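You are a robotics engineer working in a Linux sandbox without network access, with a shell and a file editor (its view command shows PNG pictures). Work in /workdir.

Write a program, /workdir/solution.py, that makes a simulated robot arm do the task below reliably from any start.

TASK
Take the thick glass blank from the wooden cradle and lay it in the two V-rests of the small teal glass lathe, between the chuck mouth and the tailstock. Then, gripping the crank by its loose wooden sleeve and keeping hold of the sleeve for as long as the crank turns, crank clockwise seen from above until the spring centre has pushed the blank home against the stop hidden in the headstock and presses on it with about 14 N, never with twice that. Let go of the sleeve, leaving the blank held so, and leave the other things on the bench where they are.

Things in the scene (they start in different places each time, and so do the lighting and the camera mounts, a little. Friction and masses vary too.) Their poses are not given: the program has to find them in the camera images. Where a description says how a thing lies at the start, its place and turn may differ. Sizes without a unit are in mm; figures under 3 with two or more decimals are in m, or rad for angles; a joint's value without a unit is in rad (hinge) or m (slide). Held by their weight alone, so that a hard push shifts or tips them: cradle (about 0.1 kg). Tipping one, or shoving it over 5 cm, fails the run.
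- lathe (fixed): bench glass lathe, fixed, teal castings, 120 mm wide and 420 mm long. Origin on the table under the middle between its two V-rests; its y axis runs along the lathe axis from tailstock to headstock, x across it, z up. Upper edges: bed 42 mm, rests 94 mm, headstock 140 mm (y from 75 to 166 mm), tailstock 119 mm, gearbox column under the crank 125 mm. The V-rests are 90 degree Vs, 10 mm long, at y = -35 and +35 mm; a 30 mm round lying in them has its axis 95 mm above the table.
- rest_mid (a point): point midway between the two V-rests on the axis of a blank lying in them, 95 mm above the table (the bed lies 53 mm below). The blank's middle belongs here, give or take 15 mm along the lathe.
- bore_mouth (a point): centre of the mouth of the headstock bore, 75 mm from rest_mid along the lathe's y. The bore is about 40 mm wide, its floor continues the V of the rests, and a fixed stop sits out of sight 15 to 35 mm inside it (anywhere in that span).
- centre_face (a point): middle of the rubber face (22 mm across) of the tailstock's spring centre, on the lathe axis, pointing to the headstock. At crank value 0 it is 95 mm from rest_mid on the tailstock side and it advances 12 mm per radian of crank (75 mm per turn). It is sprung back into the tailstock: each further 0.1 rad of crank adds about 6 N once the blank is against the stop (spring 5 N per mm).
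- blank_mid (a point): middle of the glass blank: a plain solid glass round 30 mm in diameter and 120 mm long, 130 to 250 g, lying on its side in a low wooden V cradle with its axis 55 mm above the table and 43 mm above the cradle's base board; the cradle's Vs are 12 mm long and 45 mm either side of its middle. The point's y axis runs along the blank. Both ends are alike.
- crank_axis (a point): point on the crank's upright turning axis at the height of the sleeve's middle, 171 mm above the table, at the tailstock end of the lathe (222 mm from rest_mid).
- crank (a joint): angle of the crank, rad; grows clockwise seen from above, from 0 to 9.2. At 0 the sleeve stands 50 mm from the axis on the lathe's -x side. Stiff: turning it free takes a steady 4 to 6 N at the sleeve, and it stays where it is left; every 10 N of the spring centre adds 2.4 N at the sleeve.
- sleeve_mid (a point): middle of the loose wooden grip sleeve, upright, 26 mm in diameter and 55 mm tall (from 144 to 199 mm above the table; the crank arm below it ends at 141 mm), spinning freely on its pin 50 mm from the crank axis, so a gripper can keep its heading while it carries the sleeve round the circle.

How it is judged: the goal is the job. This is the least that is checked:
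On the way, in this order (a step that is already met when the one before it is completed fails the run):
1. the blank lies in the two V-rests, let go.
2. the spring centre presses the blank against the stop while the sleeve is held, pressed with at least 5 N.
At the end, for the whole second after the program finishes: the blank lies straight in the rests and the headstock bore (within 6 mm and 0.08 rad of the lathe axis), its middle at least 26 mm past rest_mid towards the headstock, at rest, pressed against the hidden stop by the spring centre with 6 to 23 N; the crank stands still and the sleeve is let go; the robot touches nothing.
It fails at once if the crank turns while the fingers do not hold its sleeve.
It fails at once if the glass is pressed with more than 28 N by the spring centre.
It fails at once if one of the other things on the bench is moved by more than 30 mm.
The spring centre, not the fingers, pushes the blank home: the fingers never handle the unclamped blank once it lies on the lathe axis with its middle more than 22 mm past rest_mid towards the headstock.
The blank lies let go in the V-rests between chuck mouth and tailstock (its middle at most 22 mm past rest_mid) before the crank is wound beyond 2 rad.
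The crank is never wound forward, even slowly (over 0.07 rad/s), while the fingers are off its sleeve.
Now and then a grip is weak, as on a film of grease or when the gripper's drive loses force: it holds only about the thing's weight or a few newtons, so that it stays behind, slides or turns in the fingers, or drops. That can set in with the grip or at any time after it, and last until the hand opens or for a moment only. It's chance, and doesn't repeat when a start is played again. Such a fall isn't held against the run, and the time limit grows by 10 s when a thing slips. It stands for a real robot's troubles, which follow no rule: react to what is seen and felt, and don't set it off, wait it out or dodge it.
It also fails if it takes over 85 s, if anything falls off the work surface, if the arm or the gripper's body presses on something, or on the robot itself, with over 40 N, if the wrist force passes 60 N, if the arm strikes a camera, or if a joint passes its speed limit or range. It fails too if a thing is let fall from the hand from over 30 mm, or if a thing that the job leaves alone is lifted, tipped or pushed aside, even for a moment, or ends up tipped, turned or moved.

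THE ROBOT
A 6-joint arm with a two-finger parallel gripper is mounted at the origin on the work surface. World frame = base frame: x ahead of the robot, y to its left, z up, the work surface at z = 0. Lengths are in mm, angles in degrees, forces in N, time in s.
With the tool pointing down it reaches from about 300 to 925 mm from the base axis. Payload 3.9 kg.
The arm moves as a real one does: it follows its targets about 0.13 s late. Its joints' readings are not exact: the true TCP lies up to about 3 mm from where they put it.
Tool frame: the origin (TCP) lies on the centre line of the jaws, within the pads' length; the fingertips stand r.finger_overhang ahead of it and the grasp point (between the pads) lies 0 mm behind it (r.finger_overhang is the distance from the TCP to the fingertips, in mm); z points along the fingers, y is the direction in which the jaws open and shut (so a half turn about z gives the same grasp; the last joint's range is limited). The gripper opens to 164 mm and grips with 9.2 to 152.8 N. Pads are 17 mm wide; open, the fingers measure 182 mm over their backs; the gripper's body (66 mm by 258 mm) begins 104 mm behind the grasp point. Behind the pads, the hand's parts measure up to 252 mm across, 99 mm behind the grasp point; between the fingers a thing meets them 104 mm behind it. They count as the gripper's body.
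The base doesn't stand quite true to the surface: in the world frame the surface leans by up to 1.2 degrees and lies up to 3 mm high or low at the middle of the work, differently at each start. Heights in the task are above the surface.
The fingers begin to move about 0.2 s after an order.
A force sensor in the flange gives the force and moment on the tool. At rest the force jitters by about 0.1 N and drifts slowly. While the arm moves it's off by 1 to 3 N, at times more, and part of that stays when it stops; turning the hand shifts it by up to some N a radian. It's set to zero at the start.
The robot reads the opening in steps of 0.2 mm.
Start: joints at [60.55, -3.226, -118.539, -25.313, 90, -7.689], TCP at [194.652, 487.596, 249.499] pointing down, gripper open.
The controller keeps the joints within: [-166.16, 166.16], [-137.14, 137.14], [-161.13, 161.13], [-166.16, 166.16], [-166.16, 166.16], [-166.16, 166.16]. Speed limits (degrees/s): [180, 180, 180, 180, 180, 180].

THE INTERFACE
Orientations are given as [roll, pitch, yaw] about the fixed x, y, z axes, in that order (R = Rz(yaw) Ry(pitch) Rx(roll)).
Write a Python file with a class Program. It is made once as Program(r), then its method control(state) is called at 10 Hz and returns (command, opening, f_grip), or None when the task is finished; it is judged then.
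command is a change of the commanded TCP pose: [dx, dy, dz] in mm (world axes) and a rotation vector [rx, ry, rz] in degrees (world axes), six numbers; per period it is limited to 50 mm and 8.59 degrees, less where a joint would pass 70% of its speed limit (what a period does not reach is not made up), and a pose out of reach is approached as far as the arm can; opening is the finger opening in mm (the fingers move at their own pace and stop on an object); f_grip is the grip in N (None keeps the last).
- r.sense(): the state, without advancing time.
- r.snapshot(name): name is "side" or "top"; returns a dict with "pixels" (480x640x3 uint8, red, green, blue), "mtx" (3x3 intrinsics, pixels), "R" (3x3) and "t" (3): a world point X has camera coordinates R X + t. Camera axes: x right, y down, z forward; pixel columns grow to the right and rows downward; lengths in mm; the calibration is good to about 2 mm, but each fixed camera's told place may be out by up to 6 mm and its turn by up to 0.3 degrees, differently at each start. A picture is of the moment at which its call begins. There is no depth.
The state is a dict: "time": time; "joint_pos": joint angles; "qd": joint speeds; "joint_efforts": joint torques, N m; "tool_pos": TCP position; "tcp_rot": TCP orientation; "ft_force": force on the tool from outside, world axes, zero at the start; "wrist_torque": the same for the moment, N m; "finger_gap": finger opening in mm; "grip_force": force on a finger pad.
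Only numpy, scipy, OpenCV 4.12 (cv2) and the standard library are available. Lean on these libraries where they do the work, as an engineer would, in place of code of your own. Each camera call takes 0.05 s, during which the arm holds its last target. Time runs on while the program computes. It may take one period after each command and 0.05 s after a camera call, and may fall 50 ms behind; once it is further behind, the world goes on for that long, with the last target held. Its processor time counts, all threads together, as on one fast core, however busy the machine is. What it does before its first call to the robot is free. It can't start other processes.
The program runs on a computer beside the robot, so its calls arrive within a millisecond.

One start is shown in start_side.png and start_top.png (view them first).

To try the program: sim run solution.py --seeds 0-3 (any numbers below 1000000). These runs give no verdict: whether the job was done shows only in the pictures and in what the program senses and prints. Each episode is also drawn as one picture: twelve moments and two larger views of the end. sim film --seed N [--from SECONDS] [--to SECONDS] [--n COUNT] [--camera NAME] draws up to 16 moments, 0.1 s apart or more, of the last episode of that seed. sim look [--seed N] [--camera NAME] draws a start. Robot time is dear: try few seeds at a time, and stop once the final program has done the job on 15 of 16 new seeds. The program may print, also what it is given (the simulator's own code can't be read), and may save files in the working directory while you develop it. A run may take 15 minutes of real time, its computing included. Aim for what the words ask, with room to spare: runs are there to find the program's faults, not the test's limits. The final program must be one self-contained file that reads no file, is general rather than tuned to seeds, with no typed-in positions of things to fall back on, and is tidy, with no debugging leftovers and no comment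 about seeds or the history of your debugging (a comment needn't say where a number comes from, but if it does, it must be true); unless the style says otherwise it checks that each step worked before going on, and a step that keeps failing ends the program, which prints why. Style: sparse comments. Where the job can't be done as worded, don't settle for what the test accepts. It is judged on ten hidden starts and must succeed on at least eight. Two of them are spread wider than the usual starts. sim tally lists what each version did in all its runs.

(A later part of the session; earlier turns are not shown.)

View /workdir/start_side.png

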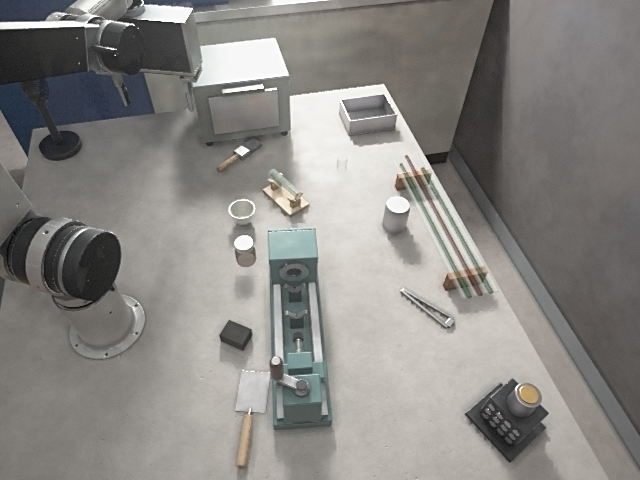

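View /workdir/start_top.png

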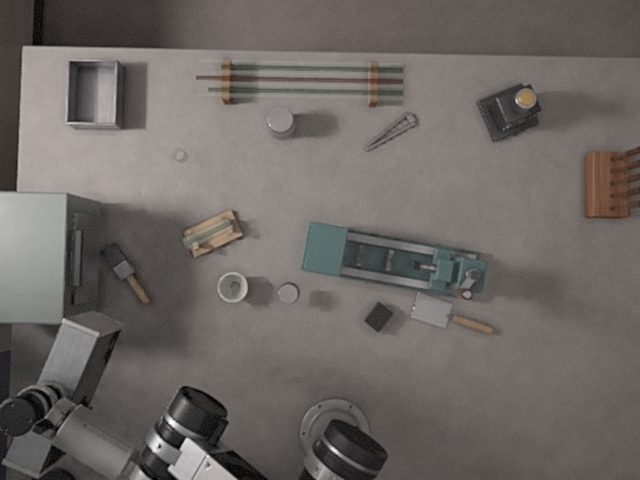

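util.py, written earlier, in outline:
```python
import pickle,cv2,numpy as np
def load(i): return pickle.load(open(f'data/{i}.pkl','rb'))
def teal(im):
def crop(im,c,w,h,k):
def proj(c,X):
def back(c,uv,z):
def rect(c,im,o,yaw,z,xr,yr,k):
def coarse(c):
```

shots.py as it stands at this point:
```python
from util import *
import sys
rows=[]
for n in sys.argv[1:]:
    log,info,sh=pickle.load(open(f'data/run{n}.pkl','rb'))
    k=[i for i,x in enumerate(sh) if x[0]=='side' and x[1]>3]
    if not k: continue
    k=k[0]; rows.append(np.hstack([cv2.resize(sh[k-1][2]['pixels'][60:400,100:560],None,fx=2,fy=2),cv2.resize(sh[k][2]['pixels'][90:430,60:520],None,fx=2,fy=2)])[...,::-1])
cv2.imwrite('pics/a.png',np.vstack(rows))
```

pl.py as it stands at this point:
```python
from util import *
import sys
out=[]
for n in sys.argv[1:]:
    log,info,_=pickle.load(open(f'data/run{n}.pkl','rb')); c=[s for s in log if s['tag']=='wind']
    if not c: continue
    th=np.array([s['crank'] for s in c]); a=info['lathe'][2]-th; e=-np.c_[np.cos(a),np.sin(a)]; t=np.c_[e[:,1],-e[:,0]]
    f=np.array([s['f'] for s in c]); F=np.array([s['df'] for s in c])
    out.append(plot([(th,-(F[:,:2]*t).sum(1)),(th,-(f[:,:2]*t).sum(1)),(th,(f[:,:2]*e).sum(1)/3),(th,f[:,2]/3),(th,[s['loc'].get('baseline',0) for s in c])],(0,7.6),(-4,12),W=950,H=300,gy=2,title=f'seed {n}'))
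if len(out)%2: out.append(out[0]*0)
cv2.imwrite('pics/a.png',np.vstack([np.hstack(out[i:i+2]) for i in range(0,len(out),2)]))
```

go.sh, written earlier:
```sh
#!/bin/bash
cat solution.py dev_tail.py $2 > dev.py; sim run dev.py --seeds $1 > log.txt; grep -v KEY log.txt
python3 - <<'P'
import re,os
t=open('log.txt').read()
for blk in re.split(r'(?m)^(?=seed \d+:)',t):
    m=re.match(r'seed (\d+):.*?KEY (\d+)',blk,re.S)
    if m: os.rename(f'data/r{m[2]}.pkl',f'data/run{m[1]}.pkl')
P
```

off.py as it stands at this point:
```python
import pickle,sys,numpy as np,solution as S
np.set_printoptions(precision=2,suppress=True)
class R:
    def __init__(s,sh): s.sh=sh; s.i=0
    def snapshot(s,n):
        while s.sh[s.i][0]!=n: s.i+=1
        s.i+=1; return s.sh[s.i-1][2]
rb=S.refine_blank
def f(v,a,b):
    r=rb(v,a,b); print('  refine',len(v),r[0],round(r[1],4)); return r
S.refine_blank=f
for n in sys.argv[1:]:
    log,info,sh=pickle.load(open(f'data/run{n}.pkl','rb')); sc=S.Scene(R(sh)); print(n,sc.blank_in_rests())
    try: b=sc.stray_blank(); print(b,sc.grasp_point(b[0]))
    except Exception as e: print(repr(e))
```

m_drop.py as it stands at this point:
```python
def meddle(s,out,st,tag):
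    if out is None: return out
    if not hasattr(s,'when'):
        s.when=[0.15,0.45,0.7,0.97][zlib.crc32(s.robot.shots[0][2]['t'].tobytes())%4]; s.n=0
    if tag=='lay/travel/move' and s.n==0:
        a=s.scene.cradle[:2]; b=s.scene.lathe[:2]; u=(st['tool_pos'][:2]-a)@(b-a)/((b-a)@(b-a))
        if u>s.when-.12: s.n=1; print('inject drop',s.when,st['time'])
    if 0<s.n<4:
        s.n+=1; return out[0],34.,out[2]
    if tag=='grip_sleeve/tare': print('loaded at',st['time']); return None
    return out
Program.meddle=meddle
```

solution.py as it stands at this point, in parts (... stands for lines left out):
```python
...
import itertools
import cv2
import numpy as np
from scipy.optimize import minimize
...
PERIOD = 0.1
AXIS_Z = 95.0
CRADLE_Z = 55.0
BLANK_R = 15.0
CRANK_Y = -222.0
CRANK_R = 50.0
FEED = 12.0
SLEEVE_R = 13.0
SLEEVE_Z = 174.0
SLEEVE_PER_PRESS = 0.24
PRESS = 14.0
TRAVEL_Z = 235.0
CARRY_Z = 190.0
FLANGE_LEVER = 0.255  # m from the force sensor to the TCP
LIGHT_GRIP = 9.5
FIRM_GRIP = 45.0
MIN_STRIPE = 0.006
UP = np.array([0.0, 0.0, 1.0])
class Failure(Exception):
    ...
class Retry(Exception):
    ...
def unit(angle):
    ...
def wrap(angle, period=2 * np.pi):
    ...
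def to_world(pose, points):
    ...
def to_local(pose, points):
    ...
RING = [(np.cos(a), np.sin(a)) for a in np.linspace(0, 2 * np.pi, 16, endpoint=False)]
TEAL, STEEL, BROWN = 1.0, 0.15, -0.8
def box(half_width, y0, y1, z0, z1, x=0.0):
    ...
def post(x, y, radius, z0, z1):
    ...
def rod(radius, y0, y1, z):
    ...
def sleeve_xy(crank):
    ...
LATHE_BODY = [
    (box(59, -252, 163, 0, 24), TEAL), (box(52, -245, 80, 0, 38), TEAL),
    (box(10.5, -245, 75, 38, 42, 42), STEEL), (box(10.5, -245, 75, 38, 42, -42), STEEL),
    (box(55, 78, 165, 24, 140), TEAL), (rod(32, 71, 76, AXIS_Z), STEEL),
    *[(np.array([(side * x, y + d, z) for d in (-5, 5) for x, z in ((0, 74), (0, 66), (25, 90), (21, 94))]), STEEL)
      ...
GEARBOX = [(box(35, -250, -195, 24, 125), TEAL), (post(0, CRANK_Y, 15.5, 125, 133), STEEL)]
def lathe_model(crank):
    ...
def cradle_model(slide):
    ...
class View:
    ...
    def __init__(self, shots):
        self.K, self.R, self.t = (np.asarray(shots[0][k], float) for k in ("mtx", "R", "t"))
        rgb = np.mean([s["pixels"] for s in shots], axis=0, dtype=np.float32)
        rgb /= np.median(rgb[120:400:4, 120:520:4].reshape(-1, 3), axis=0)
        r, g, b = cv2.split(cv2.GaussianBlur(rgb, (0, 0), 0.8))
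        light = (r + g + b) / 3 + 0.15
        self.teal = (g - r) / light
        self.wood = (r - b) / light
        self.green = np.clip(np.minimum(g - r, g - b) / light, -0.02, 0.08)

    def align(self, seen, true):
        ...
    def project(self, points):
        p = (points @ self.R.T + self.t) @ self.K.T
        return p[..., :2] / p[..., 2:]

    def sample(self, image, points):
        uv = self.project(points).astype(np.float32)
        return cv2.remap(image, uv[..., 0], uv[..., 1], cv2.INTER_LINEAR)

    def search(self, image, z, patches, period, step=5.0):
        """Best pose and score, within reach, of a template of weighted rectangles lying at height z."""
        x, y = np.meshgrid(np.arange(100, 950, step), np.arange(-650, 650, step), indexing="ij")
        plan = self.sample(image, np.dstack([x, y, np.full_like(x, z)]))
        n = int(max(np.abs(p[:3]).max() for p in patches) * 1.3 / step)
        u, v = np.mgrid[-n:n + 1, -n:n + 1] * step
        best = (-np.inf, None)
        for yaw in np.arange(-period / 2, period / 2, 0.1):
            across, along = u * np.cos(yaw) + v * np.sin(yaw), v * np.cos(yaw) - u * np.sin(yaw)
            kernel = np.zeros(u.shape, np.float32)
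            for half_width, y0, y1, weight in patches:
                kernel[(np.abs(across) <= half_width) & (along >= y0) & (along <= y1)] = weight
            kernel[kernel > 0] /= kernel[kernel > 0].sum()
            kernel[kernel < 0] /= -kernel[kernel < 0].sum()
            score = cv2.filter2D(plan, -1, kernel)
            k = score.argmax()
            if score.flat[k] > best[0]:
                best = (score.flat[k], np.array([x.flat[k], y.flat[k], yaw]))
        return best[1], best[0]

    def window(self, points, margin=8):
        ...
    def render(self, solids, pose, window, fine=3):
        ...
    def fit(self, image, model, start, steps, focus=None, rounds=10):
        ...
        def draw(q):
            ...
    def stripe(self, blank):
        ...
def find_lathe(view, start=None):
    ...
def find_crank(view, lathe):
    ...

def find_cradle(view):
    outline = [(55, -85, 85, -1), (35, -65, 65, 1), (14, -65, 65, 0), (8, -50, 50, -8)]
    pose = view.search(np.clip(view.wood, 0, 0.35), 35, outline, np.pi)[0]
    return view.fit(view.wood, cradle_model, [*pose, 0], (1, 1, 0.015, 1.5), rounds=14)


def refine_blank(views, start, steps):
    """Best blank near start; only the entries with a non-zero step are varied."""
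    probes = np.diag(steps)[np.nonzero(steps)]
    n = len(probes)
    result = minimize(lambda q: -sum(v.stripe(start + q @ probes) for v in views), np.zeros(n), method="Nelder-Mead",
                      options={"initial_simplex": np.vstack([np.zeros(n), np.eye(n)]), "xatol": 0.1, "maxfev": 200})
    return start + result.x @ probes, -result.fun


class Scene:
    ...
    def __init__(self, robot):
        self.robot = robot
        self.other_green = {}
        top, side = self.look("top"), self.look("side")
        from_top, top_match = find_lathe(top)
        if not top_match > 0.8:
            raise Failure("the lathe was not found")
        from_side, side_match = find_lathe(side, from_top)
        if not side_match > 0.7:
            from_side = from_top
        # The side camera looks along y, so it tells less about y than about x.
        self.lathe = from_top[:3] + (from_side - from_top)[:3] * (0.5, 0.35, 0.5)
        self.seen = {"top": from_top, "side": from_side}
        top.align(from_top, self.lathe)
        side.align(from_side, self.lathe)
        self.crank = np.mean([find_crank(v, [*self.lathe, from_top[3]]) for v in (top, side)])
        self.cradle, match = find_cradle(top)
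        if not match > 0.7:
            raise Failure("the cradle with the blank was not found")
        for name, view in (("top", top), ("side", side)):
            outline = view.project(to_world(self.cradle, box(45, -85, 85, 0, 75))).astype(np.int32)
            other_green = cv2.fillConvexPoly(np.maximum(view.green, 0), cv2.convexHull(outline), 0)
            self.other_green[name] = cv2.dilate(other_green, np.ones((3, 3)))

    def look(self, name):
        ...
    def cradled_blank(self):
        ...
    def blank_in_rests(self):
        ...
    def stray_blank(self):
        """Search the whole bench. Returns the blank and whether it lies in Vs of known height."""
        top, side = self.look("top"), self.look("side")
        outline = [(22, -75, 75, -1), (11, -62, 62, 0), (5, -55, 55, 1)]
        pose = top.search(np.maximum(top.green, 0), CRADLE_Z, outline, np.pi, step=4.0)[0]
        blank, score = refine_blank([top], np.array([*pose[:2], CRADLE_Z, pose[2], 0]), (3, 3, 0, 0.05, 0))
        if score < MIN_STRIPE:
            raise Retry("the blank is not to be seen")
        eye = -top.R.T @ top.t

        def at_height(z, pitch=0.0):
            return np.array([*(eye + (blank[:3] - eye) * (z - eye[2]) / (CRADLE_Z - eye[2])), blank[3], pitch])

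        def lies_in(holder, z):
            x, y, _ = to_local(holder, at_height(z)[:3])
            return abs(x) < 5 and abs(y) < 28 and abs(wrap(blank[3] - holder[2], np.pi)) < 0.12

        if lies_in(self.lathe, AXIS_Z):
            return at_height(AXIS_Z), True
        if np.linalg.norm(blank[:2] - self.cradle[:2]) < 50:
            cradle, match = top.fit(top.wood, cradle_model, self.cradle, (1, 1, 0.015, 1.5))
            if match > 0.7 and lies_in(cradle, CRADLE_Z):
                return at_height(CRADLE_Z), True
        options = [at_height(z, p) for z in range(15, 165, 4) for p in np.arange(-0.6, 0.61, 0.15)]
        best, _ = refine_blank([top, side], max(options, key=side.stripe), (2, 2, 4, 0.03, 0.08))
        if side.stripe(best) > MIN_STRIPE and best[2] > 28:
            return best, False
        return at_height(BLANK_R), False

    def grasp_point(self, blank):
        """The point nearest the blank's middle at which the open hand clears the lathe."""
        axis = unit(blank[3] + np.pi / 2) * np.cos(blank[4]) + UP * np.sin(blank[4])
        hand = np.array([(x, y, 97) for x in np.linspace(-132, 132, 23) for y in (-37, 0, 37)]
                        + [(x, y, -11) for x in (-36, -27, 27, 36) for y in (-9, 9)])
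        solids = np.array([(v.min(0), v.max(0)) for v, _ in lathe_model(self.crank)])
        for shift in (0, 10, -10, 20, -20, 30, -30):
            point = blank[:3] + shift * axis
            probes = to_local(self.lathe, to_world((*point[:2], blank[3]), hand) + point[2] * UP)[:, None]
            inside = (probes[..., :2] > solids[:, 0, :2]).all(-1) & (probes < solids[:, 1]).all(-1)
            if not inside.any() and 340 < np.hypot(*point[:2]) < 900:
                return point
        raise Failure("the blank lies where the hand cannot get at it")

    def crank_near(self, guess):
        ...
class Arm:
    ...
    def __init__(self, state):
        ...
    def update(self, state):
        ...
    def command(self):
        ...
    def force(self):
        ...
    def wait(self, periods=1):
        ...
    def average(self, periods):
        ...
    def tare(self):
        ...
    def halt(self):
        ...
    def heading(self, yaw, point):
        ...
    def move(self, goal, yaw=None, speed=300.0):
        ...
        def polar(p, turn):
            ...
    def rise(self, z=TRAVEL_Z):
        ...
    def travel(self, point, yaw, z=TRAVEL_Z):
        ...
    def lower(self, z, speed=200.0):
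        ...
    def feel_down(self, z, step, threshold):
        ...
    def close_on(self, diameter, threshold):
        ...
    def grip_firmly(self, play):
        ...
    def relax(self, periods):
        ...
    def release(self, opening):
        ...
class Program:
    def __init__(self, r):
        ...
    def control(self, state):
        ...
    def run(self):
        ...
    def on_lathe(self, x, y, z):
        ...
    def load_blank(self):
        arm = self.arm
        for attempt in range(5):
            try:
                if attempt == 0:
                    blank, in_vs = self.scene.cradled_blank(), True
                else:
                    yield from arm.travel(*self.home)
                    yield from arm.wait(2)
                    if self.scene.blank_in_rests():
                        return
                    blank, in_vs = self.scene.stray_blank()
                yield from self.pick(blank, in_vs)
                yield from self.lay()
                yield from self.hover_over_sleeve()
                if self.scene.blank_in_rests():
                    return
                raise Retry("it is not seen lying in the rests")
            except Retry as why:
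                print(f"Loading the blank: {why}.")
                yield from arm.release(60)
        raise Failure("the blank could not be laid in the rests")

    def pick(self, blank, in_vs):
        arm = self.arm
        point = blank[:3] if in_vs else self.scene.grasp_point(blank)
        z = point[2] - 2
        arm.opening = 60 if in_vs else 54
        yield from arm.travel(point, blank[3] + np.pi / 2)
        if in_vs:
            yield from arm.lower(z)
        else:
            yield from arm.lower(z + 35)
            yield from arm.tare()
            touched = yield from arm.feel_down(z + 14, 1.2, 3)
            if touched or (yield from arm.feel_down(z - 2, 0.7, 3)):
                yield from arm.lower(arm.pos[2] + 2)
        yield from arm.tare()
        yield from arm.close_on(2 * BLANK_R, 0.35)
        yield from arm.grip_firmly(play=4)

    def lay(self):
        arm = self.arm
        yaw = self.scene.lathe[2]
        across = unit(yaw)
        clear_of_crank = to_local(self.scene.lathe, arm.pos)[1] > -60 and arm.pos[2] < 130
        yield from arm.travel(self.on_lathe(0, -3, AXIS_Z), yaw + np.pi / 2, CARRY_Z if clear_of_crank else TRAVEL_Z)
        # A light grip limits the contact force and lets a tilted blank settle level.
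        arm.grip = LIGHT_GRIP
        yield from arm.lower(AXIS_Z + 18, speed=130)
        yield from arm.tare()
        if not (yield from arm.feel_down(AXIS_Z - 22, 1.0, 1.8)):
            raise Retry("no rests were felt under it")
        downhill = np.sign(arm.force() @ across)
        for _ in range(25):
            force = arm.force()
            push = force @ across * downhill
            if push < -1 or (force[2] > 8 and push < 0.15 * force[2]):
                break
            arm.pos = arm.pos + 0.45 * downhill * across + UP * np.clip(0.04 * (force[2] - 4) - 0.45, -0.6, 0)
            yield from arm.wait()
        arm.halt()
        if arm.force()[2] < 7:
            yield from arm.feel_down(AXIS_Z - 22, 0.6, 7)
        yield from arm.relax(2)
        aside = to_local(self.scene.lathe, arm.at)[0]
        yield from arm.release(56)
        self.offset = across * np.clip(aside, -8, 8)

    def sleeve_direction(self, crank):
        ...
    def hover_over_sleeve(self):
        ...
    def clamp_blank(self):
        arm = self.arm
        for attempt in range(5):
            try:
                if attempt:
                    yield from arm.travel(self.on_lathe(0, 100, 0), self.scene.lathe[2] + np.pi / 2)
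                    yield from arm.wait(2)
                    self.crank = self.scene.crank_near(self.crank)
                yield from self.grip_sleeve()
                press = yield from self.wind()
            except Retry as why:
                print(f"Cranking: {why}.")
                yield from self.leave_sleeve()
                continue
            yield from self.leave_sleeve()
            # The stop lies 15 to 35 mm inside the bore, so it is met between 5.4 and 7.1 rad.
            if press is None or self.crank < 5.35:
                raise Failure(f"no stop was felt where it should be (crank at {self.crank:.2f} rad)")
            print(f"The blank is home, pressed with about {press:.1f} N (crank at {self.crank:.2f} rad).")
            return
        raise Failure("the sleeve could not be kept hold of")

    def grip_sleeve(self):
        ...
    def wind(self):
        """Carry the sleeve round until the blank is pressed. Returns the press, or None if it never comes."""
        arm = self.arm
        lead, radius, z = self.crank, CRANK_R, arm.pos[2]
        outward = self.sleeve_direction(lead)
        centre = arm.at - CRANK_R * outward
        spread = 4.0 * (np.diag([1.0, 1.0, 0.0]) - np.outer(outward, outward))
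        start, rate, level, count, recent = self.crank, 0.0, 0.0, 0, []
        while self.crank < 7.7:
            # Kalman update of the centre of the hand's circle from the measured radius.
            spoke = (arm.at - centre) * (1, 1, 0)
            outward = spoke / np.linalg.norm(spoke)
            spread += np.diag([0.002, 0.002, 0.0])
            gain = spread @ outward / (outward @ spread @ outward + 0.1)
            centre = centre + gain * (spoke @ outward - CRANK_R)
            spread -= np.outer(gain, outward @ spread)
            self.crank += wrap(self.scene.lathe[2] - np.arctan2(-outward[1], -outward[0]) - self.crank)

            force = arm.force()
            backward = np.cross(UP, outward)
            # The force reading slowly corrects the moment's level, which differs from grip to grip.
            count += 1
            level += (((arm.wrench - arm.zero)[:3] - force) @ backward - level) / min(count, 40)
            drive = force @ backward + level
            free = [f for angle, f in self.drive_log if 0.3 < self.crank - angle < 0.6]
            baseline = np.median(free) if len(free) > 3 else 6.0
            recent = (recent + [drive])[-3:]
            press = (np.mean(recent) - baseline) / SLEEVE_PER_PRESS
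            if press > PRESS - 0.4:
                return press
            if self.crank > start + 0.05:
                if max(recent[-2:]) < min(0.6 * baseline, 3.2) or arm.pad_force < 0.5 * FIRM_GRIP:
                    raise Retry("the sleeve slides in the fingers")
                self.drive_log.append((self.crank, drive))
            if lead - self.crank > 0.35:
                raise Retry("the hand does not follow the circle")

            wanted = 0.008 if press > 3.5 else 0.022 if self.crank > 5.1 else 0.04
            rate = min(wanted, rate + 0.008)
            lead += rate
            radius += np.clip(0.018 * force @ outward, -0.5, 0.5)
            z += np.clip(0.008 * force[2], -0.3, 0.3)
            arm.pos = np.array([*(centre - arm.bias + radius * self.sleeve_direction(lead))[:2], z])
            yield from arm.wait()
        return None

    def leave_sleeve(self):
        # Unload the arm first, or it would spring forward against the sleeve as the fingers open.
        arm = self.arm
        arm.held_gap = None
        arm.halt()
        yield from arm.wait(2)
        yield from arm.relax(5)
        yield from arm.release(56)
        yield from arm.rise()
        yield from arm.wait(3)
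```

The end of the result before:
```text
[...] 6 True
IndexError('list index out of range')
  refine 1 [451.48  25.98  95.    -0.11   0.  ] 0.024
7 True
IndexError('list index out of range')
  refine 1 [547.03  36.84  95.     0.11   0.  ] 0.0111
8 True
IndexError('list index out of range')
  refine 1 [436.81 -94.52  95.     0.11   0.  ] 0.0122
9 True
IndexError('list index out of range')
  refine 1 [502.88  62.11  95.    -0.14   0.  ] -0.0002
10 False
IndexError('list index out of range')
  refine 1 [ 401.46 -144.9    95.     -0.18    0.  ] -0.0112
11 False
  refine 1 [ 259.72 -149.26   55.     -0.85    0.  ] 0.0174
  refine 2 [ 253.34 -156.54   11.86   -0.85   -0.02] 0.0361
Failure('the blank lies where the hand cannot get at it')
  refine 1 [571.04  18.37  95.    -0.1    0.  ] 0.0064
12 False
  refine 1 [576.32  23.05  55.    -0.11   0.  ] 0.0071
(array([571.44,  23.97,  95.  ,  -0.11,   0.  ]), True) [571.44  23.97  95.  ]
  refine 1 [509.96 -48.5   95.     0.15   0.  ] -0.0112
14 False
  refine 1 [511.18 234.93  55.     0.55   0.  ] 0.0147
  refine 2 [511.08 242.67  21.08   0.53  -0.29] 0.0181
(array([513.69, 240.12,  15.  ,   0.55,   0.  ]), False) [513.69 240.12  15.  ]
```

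```bash
cd /workdir; python3 - <<'E'
s=open('solution.py').read()
def rep(a,b):
    global s
    assert s.count(a)==1,a
    s=s.replace(a,b)
rep("-0.02, 0.08)","-0.06, 0.08)")
a=s.index("            outline = view.project"); b=s.index("    def look(")
s=s[:a]+'''            background = cv2.dilate(np.maximum(view.green, 0), np.ones((3, 3)))
            background[view.covered(self.cradle, box(45, -85, 85, 0, 75))] = 0
            on_lathe = view.covered(self.lathe, np.vstack([v for v, _ in LATHE_BODY]))
            self.background[name] = np.where(on_lathe, view.green, background)

'''+s[b:]
s=s.replace("self.other_green","self.background")
rep('''    def search(self''','''    def covered(self, pose, vertices):
        hull = cv2.convexHull(self.project(to_world(pose, vertices)).astype(np.int32))
        return cv2.fillConvexPoly(np.zeros(self.green.shape, np.uint8), hull, 1) > 0

    def search(self''')
open('solution.py','w').write(s)
E
python3 off.py 3 4 5 6 7 8 9 10 11 12 14 | grep -v Index
python3 - <<'E'
import sys; sys.argv=['x']
exec(open('off.py').read()); import util
S.refine_blank=rb
for i in range(20):
    d=util.load(i); sh=[('top',0,d['top'])]*3+[('side',0,d['side'])]*3+[('top',0,d['top2'])]*3+[('side',0,d['side2'])]*3
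    sc=S.Scene(R(sh))
    try: b,k=sc.stray_blank(); print(i,k,b-sc.cradled_blank())
    except Exception as e: print(i,repr(e))
E
```

```text
  refine 1 [582.13 -36.67  95.     0.08   0.  ] 0.0245
3 True
  refine 1 [528.37 -46.04  95.    -0.17   0.  ] 0.04
4 True
  refine 1 [593.51  58.41  95.    -0.1    0.  ] 0.0288
5 True
  refine 1 [480.84 -28.35  95.    -0.05   0.  ] 0.0266
6 True
  refine 1 [451.46  25.49  95.    -0.12   0.  ] 0.031
7 True
  refine 1 [547.2   38.62  95.     0.12   0.  ] 0.0292
8 True
  refine 1 [436.94 -94.68  95.     0.11   0.  ] 0.0266
9 True
  refine 1 [502.73  59.23  95.    -0.14   0.  ] 0.0231
10 True
  refine 1 [ 409.05 -110.92   95.     -0.2     0.  ] -0.0002
11 False
  refine 1 [ 259.72 -149.26   55.     -0.85    0.  ] 0.0174
  refine 2 [ 253.34 -156.54   11.86   -0.85   -0.02] 0.0361
Failure('the blank lies where the hand cannot get at it')
  refine 1 [571.14  18.4   95.    -0.11   0.  ] 0.0366
12 False
  refine 1 [576.22  18.37  55.    -0.11   0.  ] 0.0374
(array([571.34,  19.42,  95.  ,  -0.11,   0.  ]), True) [571.34  19.42  95.  ]
  refine 1 [512.5  -43.37  95.     0.2    0.  ] 0.0001
14 False
  refine 1 [511.18 234.93  55.     0.55   0.  ] 0.0147
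  refine 2 [511.34 243.13  17.2    0.52  -0.24] 0.0212
(array([513.69, 240.12,  15.  ,   0.55,   0.  ]), False) [513.69 240.12  15.  ]
0 True [-1.68  3.91  0.   -0.02  0.  ]
1 True [-0.15  2.64  0.   -0.01  0.  ]
2 False [-8.11 32.04 10.28 -0.21 -0.69]
3 True [ 0.29  1.79  0.   -0.02  0.  ]
4 True [ 0.82  1.24  0.   -0.    0.  ]
5 Retry('the blank is not to be seen')
6 True [ 0.07  1.02  0.   -0.03  0.  ]
7 True [ 0.5   5.19 -0.    0.    0.  ]
8 True [ 2.09  3.69 -0.   -0.01  0.  ]
9 Retry('the blank is not to be seen')
10 Retry('the blank is not to be seen')
11 Retry('the blank is not to be seen')
12 True [ 2.98  2.9   0.   -0.01  0.  ]
13 True [0.45 3.62 0.   0.01 0.  ]
14 True [-0.08  3.78  0.    0.01  0.  ]
15 Retry('the blank is not to be seen')
16 True [ 2.42  3.47  0.   -0.01  0.  ]
17 True [1.18 2.9  0.   0.01 0.  ]
18 Retry('the blank is not to be seen')
19 True [ 0.27  3.7   0.   -0.    0.  ]
```

```bash
cd /workdir; python3 - <<'E'
s=open('solution.py').read()
def rep(a,b):
    global s
    assert s.count(a)==1,a
    s=s.replace(a,b)
a=s.index("        def lies_in("); b=s.index("        options = [")
s=s[:a]+'''        x, y, _ = to_local(self.lathe, at_height(AXIS_Z)[:3])
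        if abs(x) < 5 and abs(y) < 28 and abs(wrap(blank[3] - self.lathe[2], np.pi)) < 0.12:
            return at_height(AXIS_Z), True
'''+s[b:]
rep('''        outline = [(22, -75''','''        cradle, match = top.fit(top.wood, cradle_model, self.cradle, (1, 1, 0.015, 1.5))
        if match > 0.7 and holds_blank(top, cradle):
            self.cradle = cradle
            return self.cradled_blank(), True
        outline = [(22, -75''')
rep('''def refine_blank(''','''def holds_blank(view, cradle):
    """Whether glass hides the wood all along the cradle's middle."""
    y = np.linspace(-35, 35, 8)
    lines = [[(x, v, z) for v in y] for x, z in ((0, CRADLE_Z), (-27, 12), (27, 12))]
    middle, *edges = view.sample(view.wood, to_world(cradle, lines))
    return middle.max() < 0.7 * np.median(edges, axis=1).max()


def refine_blank(''')
rep('''        if not match > 0.7:
            raise Failure("the cradle''','''        if not (match > 0.7 and holds_blank(top, self.cradle)):
            raise Failure("the cradle''')
open('solution.py','w').write(s)
E
python3 - <<'E'
import sys; sys.argv=['x']
exec(open('off.py').read()); import util
S.refine_blank=rb
hb=S.holds_blank
def h(view,cradle):
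    y = np.linspace(-35, 35, 8)
    m,*e=view.sample(view.wood, S.to_world(cradle, [[(x, v, z) for v in y] for x, z in ((0, 55), (-27, 12), (27, 12))])); print(round(m.max()/np.median(e,axis=1).max(),2),end=' '); return hb(view,cradle)
S.holds_blank=h
for i in range(20):
    d=util.load(i); sh=[('top',0,d['top'])]*3+[('side',0,d['side'])]*3+[('top',0,d['top2'])]*3+[('side',0,d['side2'])]*3
    sc=S.Scene(R(sh)); b0=sc.cradled_blank()
    b,k=sc.stray_blank(); print(i,k,b-b0)
for n in (11,12,14):
    sc=S.Scene(R(pickle.load(open(f'data/run{n}.pkl','rb'))[2])); print(sc.stray_blank())
E
./go.sh 13-16 m_drop.py
```

```text
-0.01 -0.01 0 True [ 0.47 -0.32  0.   -0.01  0.  ]
0.18 0.18 1 True [ 0.2  -0.16  0.    0.    0.  ]
0.61 0.6 2 True [ 0.14 -0.69  0.    0.01  0.  ]
0.32 0.32 3 True [ 0.2   0.29  0.   -0.    0.  ]
0.26 0.25 4 True [ 0.06 -0.24  0.   -0.    0.  ]
0.51 0.51 5 True [-0.03 -0.06  0.   -0.    0.  ]
0.11 0.1 6 True [-0.52 -1.03  0.   -0.01  0.  ]
0.04 0.03 7 True [0.06 0.31 0.   0.01 0.  ]
-0.12 -0.12 8 True [ 0.86  1.8   0.   -0.01  0.  ]
0.46 0.47 9 True [ 0.1   0.38  0.   -0.01  0.  ]
0.25 0.25 10 True [ 0.03 -0.13  0.    0.    0.  ]
0.49 0.48 11 True [-0.21 -0.37  0.    0.01  0.  ]
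0.13 0.13 12 True [ 0.3   0.05  0.   -0.01  0.  ]
0.32 0.31 13 True [ 0.05 -0.01  0.   -0.    0.  ]
0.37 0.37 14 True [ 0.28 -0.53  0.   -0.    0.  ]
0.49 0.48 15 True [ 0.54 -1.55  0.   -0.01  0.  ]
0.22 0.23 16 True [-0.1  -0.38  0.   -0.    0.  ]
0.21 0.24 17 True [-0.31  0.37  0.   -0.    0.  ]
0.41 0.42 18 True [-0.04  0.29  0.   -0.    0.  ]
0.36 0.35 19 True [ 0.02 -0.22  0.    0.    0.  ]
0.48 1.53 (array([ 255.97, -154.19,   15.  ,   -0.85,    0.  ]), False)
0.12 1.44 (array([571.34,  20.32,  95.  ,  -0.11,   0.  ]), True)
0.37 1.66 (array([513.68, 240.18,  15.  ,   0.55,   0.  ]), False)
seed 13: ran (36.02 s, 0.52 s of it while the program computed)
  peaks (forces smoothed over 0.04 s; joint_speed as a share of its limit): {'wrist_N': 17.39, 'joint_speed': 0.3}
  printed:
    inject drop 0.45 8.5417
    Loading the blank: it slipped out of the fingers.
      refine 1 [5.8232e+02 7.1200e+00 9.5000e+01 1.2000e-01 0.0000e+00] 0.0006
      refine 1 [6.3530e+02 2.2166e+02 5.5000e+01 3.0000e-02 0.0000e+00] 0.0218
      refine 2 [6.2243e+02 2.0594e+02 1.5939e+02 3.0000e-02 2.0000e-02] 0.0403
      refine 1 [ 5.9261e+02  5.3330e+01  9.5000e+01 -5.0000e-02  0.0000e+00] 0.0243
    loaded at 34.7167
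seed 14: ran (15.47 s, 0.52 s of it while the program computed)
  peaks (forces smoothed over 0.04 s; joint_speed as a share of its limit): {'wrist_N': 3.77, 'joint_speed': 0.31}
  printed:
    inject drop 0.15 8.8417
    Loading the blank: it slipped out of the fingers.
      refine 1 [ 5.09e+02 -3.75e+01  9.50e+01  1.60e-01  0.00e+00] 0.0
      refine 1 [530.91 182.65  55.     0.85   0.  ] 0.0118
      refine 2 [5.3010e+02 1.8431e+02 5.0060e+01 9.0000e-01 4.8000e-01] 0.0128
    Stopped: the blank lies where the hand cannot get at it.
seed 15: ran (21.52 s, 0.37 s of it while the program computed)
  peaks (forces smoothed over 0.04 s; joint_speed as a share of its limit): {'wrist_N': 4.09, 'joint_speed': 0.32}
  printed:
    inject drop 0.97 9.7667
    Loading the blank: it slipped out of the fingers.
      refine 1 [ 6.4006e+02  9.1600e+00  9.5000e+01 -1.9000e-01  0.0000e+00] 0.0244
    loaded at 20.2167
seed 16: ran (22.22 s, 0.38 s of it while the program computed)
  peaks (forces smoothed over 0.04 s; joint_speed as a share of its limit): {'wrist_N': 4.73, 'joint_speed': 0.26}
  printed:
    inject drop 0.97 10.175
    Loading the blank: it slipped out of the fingers.
      refine 1 [ 5.7462e+02 -1.0397e+02  9.5000e+01 -6.0000e-02  0.0000e+00] 0.0538
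    loaded at 20.925
seed 13 drawn, picture: /workdir/pics/film_39_13.png
seed 14 drawn, picture: /workdir/pics/film_39_14.png
seed 15 drawn, picture: /workdir/pics/film_39_15.png
seed 16 drawn, picture: /workdir/pics/film_39_16.png
4 run
```

```bash
cd /workdir; sed -i 's/middle.max() < 0.7 \* np.median/middle.max() < np.median/' solution.py; python3 shots.py 14 13
cat > m_slip.py <<'E'
_c=Program.control
def control(s,st):
    if getattr(s,'n',0)==1: st=dict(st,grip_force=45.,finger_gap=min(st['finger_gap'],24.3))
    return _c(s,st)
def meddle(s,out,st,tag):
    if out is None: return out
    if not hasattr(s,'mode'):
        s.mode=zlib.crc32(s.robot.shots[0][2]['t'].tobytes())%3; s.n=0; print('mode',s.mode)
    if tag=='wind' and s.n==0:
        p=s.log[-1]['loc'].get('press',0)
        if (s.mode==0 and s.crank>3.0) or (s.mode==1 and s.crank>5.3 and p>6) or (s.mode==2 and s.crank>1.8): s.n=1; print('inject slip',st['time'],s.crank)
    if s.n==1:
        if out[1]>30: s.n=2; print('released',st['time'],s.crank)
        else: return out[0],26.5,out[2]
    return out
Program.meddle=meddle; Program.control=control
E
./go.sh 17-19 m_slip.py; cp pics/a.png pics/b.png; python3 pl.py 17 18 19
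```

View /workdir/pics/b.png

View /workdir/pics/a.png

```text
seed 17: ran (60.13 s, 0.47 s of it while the program computed)
  peaks (forces smoothed over 0.04 s; joint_speed as a share of its limit): {'wrist_N': 16.91, 'joint_speed': 0.32}
  printed:
    mode 2
      refine 1 [ 4.4594e+02 -8.8270e+01  9.5000e+01 -5.0000e-02  0.0000e+00] 0.0288
    inject slip 29.8167 1.8247556562262652
    Cranking: the sleeve slides in the fingers.
    released 34.5167 3.4372008171976245
    The blank is home, pressed with about 13.6 N (crank at 6.31 rad).
seed 18: ran (64.38 s, 0.42 s of it while the program computed)
  peaks (forces smoothed over 0.04 s; joint_speed as a share of its limit): {'wrist_N': 26.48, 'joint_speed': 0.31}
  printed:
    mode 0
      refine 1 [ 6.2924e+02  1.2809e+02  9.5000e+01 -1.7000e-01  0.0000e+00] 0.0278
    inject slip 31.7917 3.031199462874943
    Cranking: the sleeve slides in the fingers.
    released 33.5917 3.496443761756244
    The blank is home, pressed with about 13.7 N (crank at 6.60 rad).
seed 19: ran (65.19 s, 0.44 s of it while the program computed)
  peaks (forces smoothed over 0.04 s; joint_speed as a share of its limit): {'wrist_N': 16.97, 'joint_speed': 0.26}
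  printed:
    mode 2
      refine 1 [ 5.3784e+02 -6.8940e+01  9.5000e+01 -1.8000e-01  0.0000e+00] 0.0309
    inject slip 32.3 1.8057326318371967
    Cranking: the sleeve slides in the fingers.
    released 36.6 3.2552456731182953
    The blank is home, pressed with about 13.9 N (crank at 6.87 rad).
seed 17 drawn, picture: /workdir/pics/film_42_17.png
seed 18 drawn, picture: /workdir/pics/film_42_18.png
seed 19 drawn, picture: /workdir/pics/film_42_19.png
3 run
```

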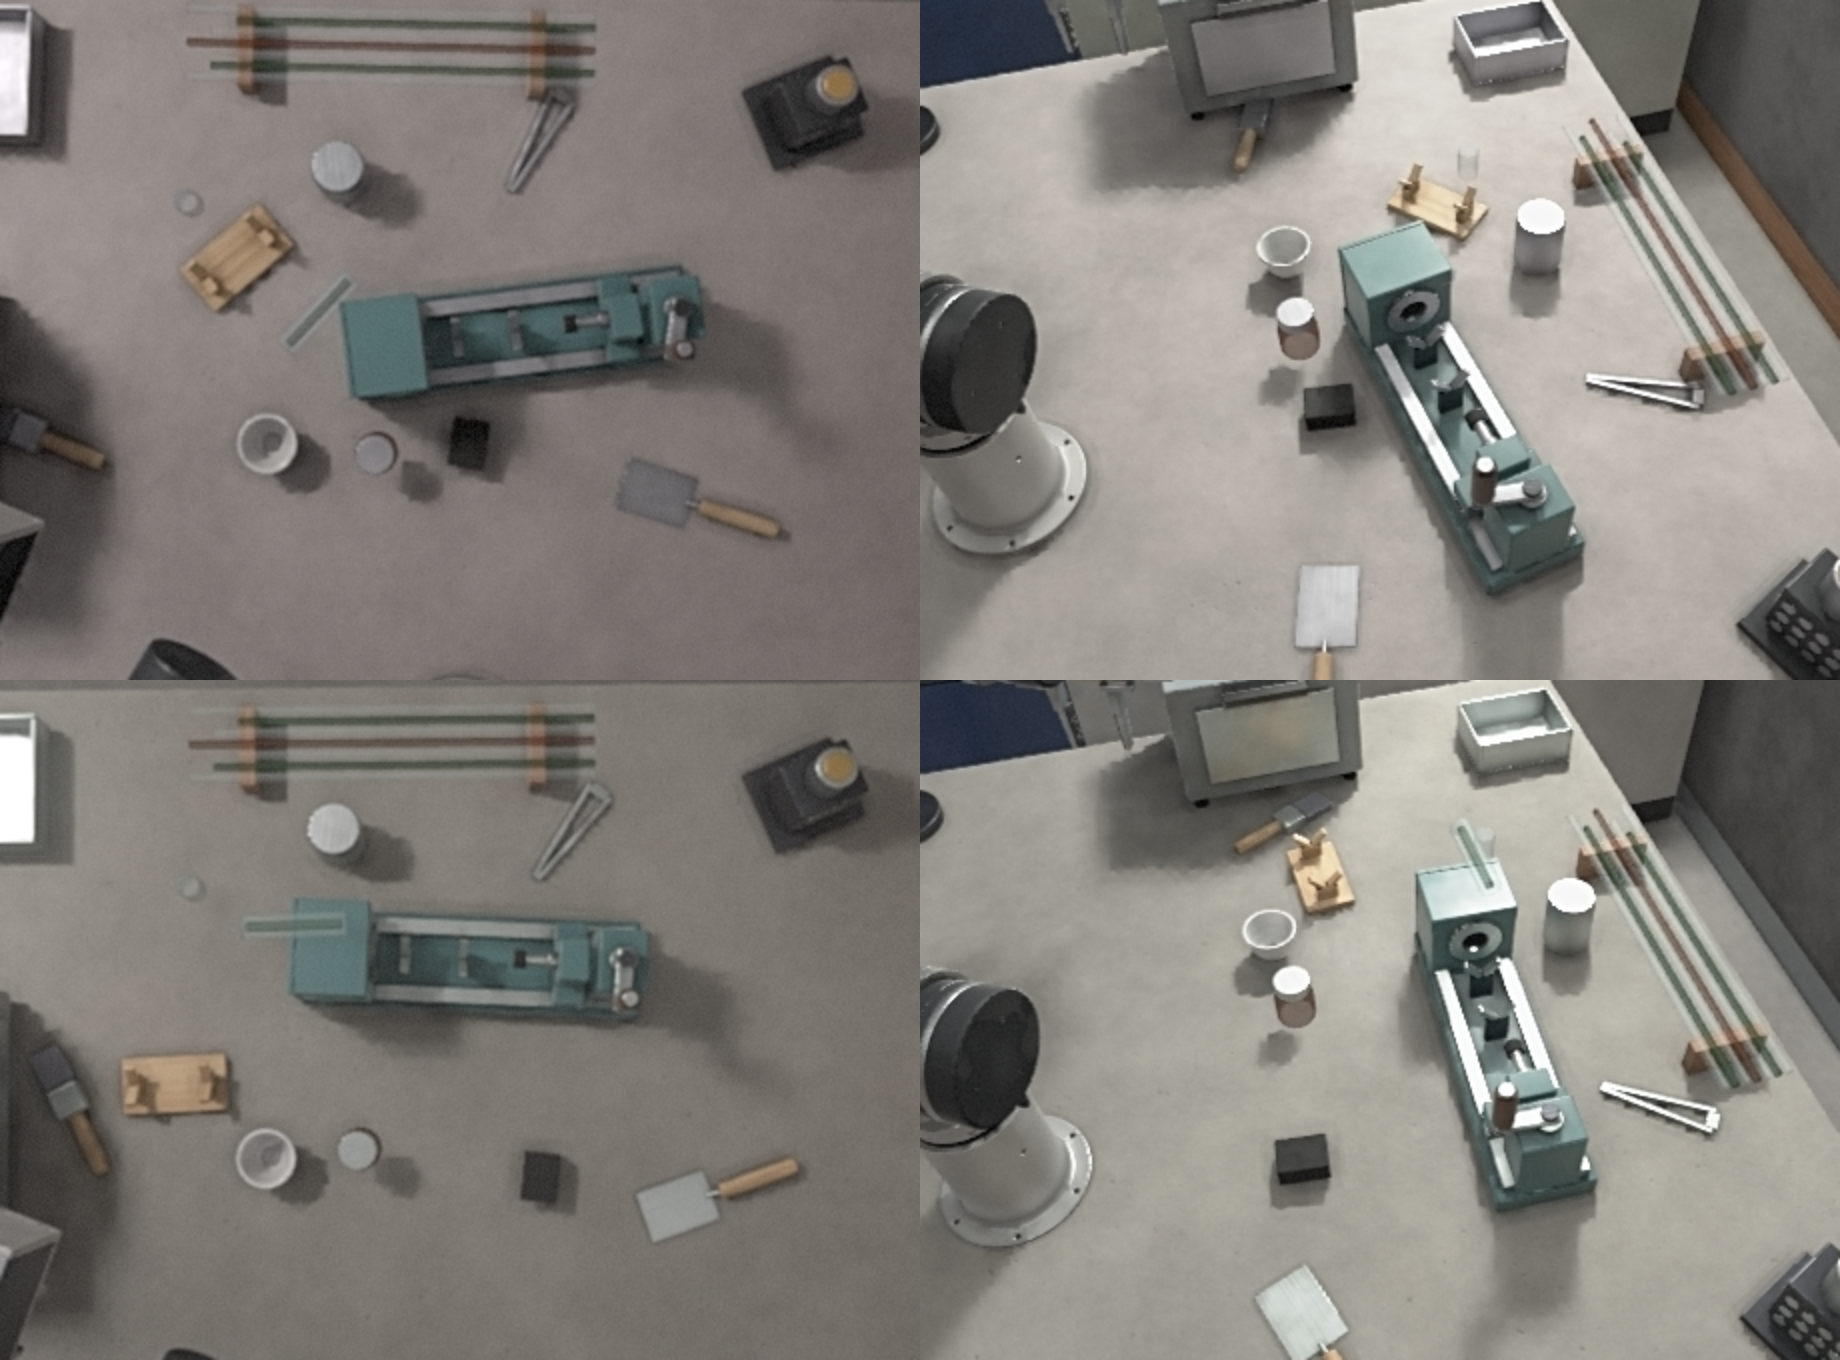

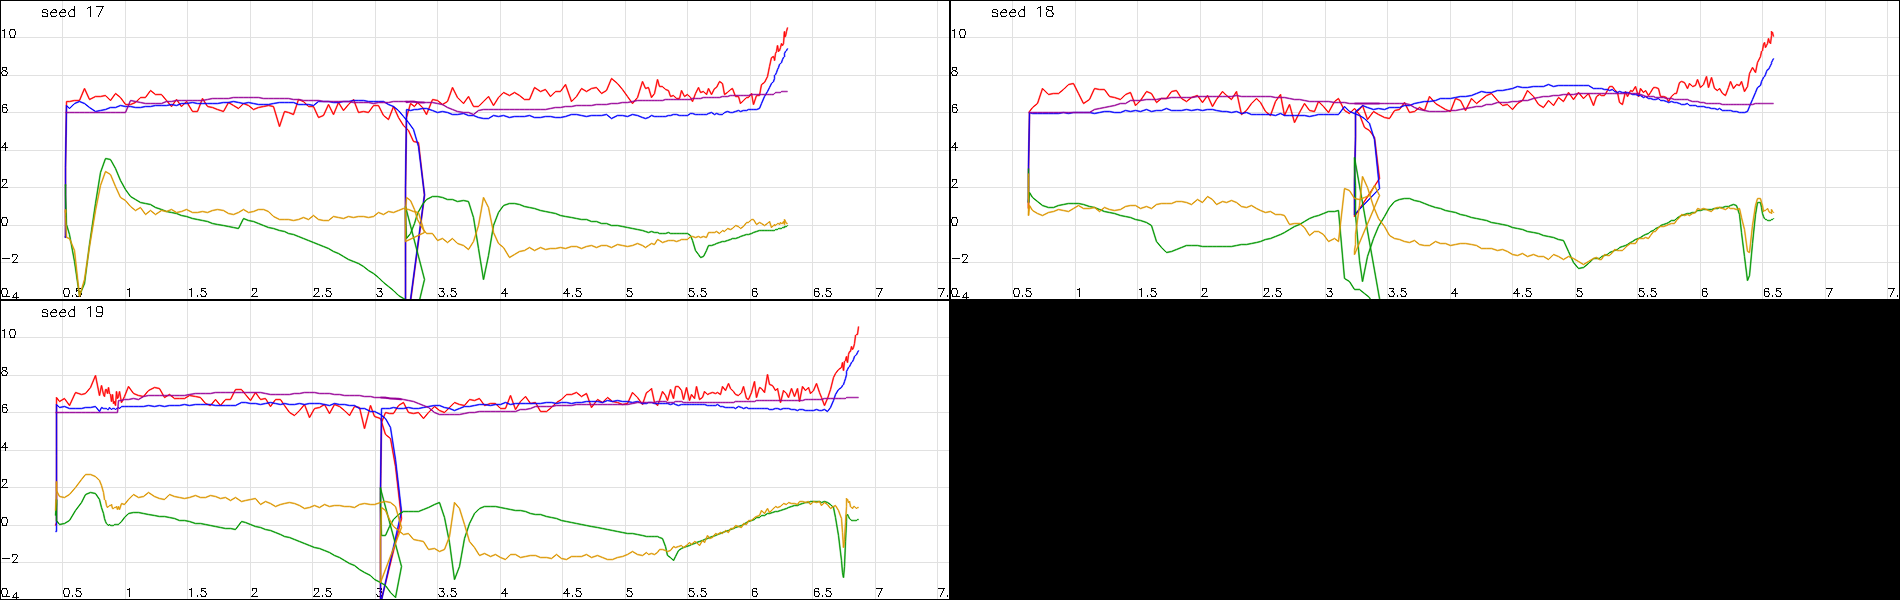

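```bash
cd /workdir; python3 - <<'E'
s=open('solution.py').read()
def rep(a,b):
    global s
    assert s.count(a)==1,a
    s=s.replace(a,b)
rep('''    def grasp_point(self, blank):
        """The point nearest the blank's middle at which the open hand clears the lathe."""''','''    def free_grasp(self, blank):
        """The point and yaw, as near the blank's own as can be, at which the open hand clears the lathe."""''')
rep('''        for shift in (0, 10, -10, 20, -20, 30, -30):
            point = blank[:3] + shift * axis
''','''        for twist, shift in itertools.product((0, 0.25, -0.25, 0.5, -0.5), (0, 10, -10, 20, -20, 30, -30)):
            point, yaw = blank[:3] + shift * axis, blank[3] + twist
''')
rep("to_world((*point[:2], blank[3]), hand)","to_world((*point[:2], yaw), hand)")
rep("(-36, -27, 27, 36)","(-38, -29, 29, 38)")
rep("                return point\n","                return point, yaw\n")
rep("point = blank[:3] if in_vs else self.scene.grasp_point(blank)","point, yaw = (blank[:3], blank[3]) if in_vs else self.scene.free_grasp(blank)")
rep("arm.opening = 60 if in_vs else 54","arm.opening = 58")
rep("arm.travel(point, blank[3] + np.pi / 2)","arm.travel(point, yaw + np.pi / 2)")
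rep("        yield from arm.grip_firmly(play=4)\n","        yield from arm.grip_firmly(play=4)\n        self.off_middle = point - blank[:3]\n" if 0 else "        yield from arm.grip_firmly(play=4)\n        return (blank[:3] - point) @ unit(arm.yaw)\n")
rep('''                yield from self.pick(blank, in_vs)
                yield from self.lay()
''','''                overhang = yield from self.pick(blank, in_vs)
                yield from self.lay(overhang)
''')
rep('''    def pick(self, blank, in_vs):
''','''    def pick(self, blank, in_vs):
        """Grip the blank. Returns where its middle lies along the tool's x axis."""
''')
rep("def lay(self):","def lay(self, overhang):")
rep('''        yield from arm.travel(self.on_lathe(0, -3, AXIS_Z), yaw + np.pi / 2, CARRY_Z if clear_of_crank else TRAVEL_Z)
''','''        middle = self.on_lathe(0, -3, AXIS_Z)
        heading = arm.heading(yaw + np.pi / 2, middle)
        yield from arm.travel(middle - overhang * unit(heading), heading, CARRY_Z if clear_of_crank else TRAVEL_Z)
''')
rep("(0, 10, -10, 20, -20, 30, -30)","(0, 7, -7, 14, -14)")
rep('''                    self.crank = self.scene.crank_near(self.crank)
''','''                    self.crank = self.scene.crank_near(self.crank)
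                    self.drive_log = [entry for entry in self.drive_log if entry[0] < self.crank - 0.05]
''')
rep("if len(free) > 3 else 6.0","if len(free) > 3 else 6.8")
rep('''            if self.crank > start + 0.05:
                if max(recent[-2:]) < min(0.6 * baseline, 3.2) or arm.pad_force < 0.5 * FIRM_GRIP:
''','''            if arm.pad_force < 0.5 * FIRM_GRIP:
                raise Retry("the grip has gone weak")
            if self.crank > start + 0.05:
                if max(recent[-2:]) < min(0.6 * baseline, 3.2):
''')
rep('''        arm.held_gap = None
        arm.halt()
        yield from arm.wait(2)
        yield from arm.relax(5)
''','''        arm.held_gap, arm.grip = None, LIGHT_GRIP
        arm.halt()
        yield from arm.wait(2)
        yield from arm.relax(3)
''')
open('solution.py','w').write(s)
E
sed -i 's/grasp_point/free_grasp/' off.py; python3 off.py 14
cat > m_ramp.py <<'E'
_c=Program.control
def control(s,st):
    if getattr(s,'n',0)==1: st=dict(st,grip_force=4.)
    return _c(s,st)
def meddle(s,out,st,tag):
    if out is None: return out
    if not hasattr(s,'n'): s.n=0; s.lim=[4,11][zlib.crc32(s.robot.shots[0][2]['t'].tobytes())%2]
    if tag=='wind' and s.n==0 and s.crank>5.3 and s.log[-1]['loc'].get('press',0)>s.lim: s.n=1; print('inject',s.lim,st['time'],s.crank)
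    if s.n==1 and out[1]>30: s.n=2
    return out
Program.meddle=meddle; Program.control=control
E
cat > m_tilt.py <<'E'
def meddle(s,out,st,tag):
    if out is None: return out
    if not hasattr(s,'n'): s.n=0; s.m=0; s.ang=[30,-25][zlib.crc32(s.robot.shots[0][2]['t'].tobytes())%2]; print('tilt',s.ang)
    c=list(out[0]); jaw=unit(s.arm.yaw+np.pi/2)
    if tag=='pick/lower/move' and s.n<8: s.n+=1; c[3:]=jaw*s.ang/8
    if tag=='lay/travel/rise/move' and st['tool_pos'][2]>56 and s.m<6: s.m+=1; c[3:]=-jaw*s.ang/6; print(s.m,end=' ')
    if tag=='grip_sleeve/tare': print('loaded at',st['time']); return None
    return c,out[1],out[2]
Program.meddle=meddle
E
cat > m_stay.py <<'E'
def meddle(s,out,st,tag):
    if out is None: return out
    if not hasattr(s,'n'): s.n=0
    if tag=='lay/travel/rise/move' and s.n<5: s.n+=1; return out[0],34.,out[2]
    if tag=='grip_sleeve/tare': print('loaded at',st['time']); return None
    return out
Program.meddle=meddle
E
./go.sh 20-21 m_ramp.py; python3 pl.py 20 21; ./go.sh 22-23 m_tilt.py; ./go.sh 24-24 m_stay.py
```

View /workdir/pics/a.png

```text
  refine 1 [509.   -37.5   95.     0.16   0.  ] 0.0
14 False
  refine 1 [530.91 182.65  55.     0.85   0.  ] 0.0118
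  refine 2 [530.1  184.31  50.06   0.9    0.48] 0.0128
Failure('the blank lies where the hand cannot get at it')
seed 20: ran (54.79 s, 0.44 s of it while the program computed)
  peaks (forces smoothed over 0.04 s; joint_speed as a share of its limit): {'wrist_N': 17.12, 'joint_speed': 0.35}
  printed:
      refine 1 [5.3912e+02 5.8460e+01 9.5000e+01 1.1000e-01 0.0000e+00] 0.0327
    inject 4 38.6083 6.10297485571491
    Cranking: the grip has gone weak.
    The blank is home, pressed with about 13.7 N (crank at 6.27 rad).
seed 21: ran (58.23 s, 0.38 s of it while the program computed)
  peaks (forces smoothed over 0.04 s; joint_speed as a share of its limit): {'wrist_N': 16.11, 'joint_speed': 0.29}
  printed:
      refine 1 [ 4.3322e+02 -1.0577e+02  9.5000e+01 -1.6000e-01  0.0000e+00] 0.0325
    inject 4 42.2667 7.153505585315819
    Cranking: the grip has gone weak.
    The blank is home, pressed with about 13.6 N (crank at 7.34 rad).
seed 20 drawn, picture: /workdir/pics/film_44_20.png
seed 21 drawn, picture: /workdir/pics/film_44_21.png
2 run
seed 22: ran (19.45 s, 0.3 s of it while the program computed)
  peaks (forces smoothed over 0.04 s; joint_speed as a share of its limit): {'wrist_N': 17.36, 'joint_speed': 0.26}
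  printed:
    tilt 30
    1 2 3 4 5 6   refine 1 [ 5.1389e+02 -9.7960e+01  9.5000e+01  6.0000e-02  0.0000e+00] 0.0303
    loaded at 18.15
seed 23: ran (18.54 s, 0.29 s of it while the program computed)
  peaks (forces smoothed over 0.04 s; joint_speed as a share of its limit): {'wrist_N': 10.34, 'joint_speed': 0.26}
  printed:
    tilt 30
    1 2 3 4 5 6   refine 1 [ 5.0013e+02 -5.2910e+01  9.5000e+01 -1.6000e-01  0.0000e+00] 0.0344
    loaded at 17.2417
seed 22 drawn, picture: /workdir/pics/film_46_22.png
seed 23 drawn, picture: /workdir/pics/film_46_23.png
2 run
seed 24: ran (30.54 s, 0.34 s of it while the program computed)
  peaks (forces smoothed over 0.04 s; joint_speed as a share of its limit): {'wrist_N': 14.64, 'joint_speed': 0.35}
  printed:
    Loading the blank: it slipped out of the fingers.
      refine 1 [ 4.5476e+02 -9.3500e+01  9.5000e+01  8.0000e-02  0.0000e+00] 0.0
      refine 1 [ 4.5425e+02 -7.0670e+01  9.5000e+01  1.0000e-02  0.0000e+00] 0.024
    loaded at 29.2417
seed 24 drawn, picture: /workdir/pics/film_47_24.png
1 run
```

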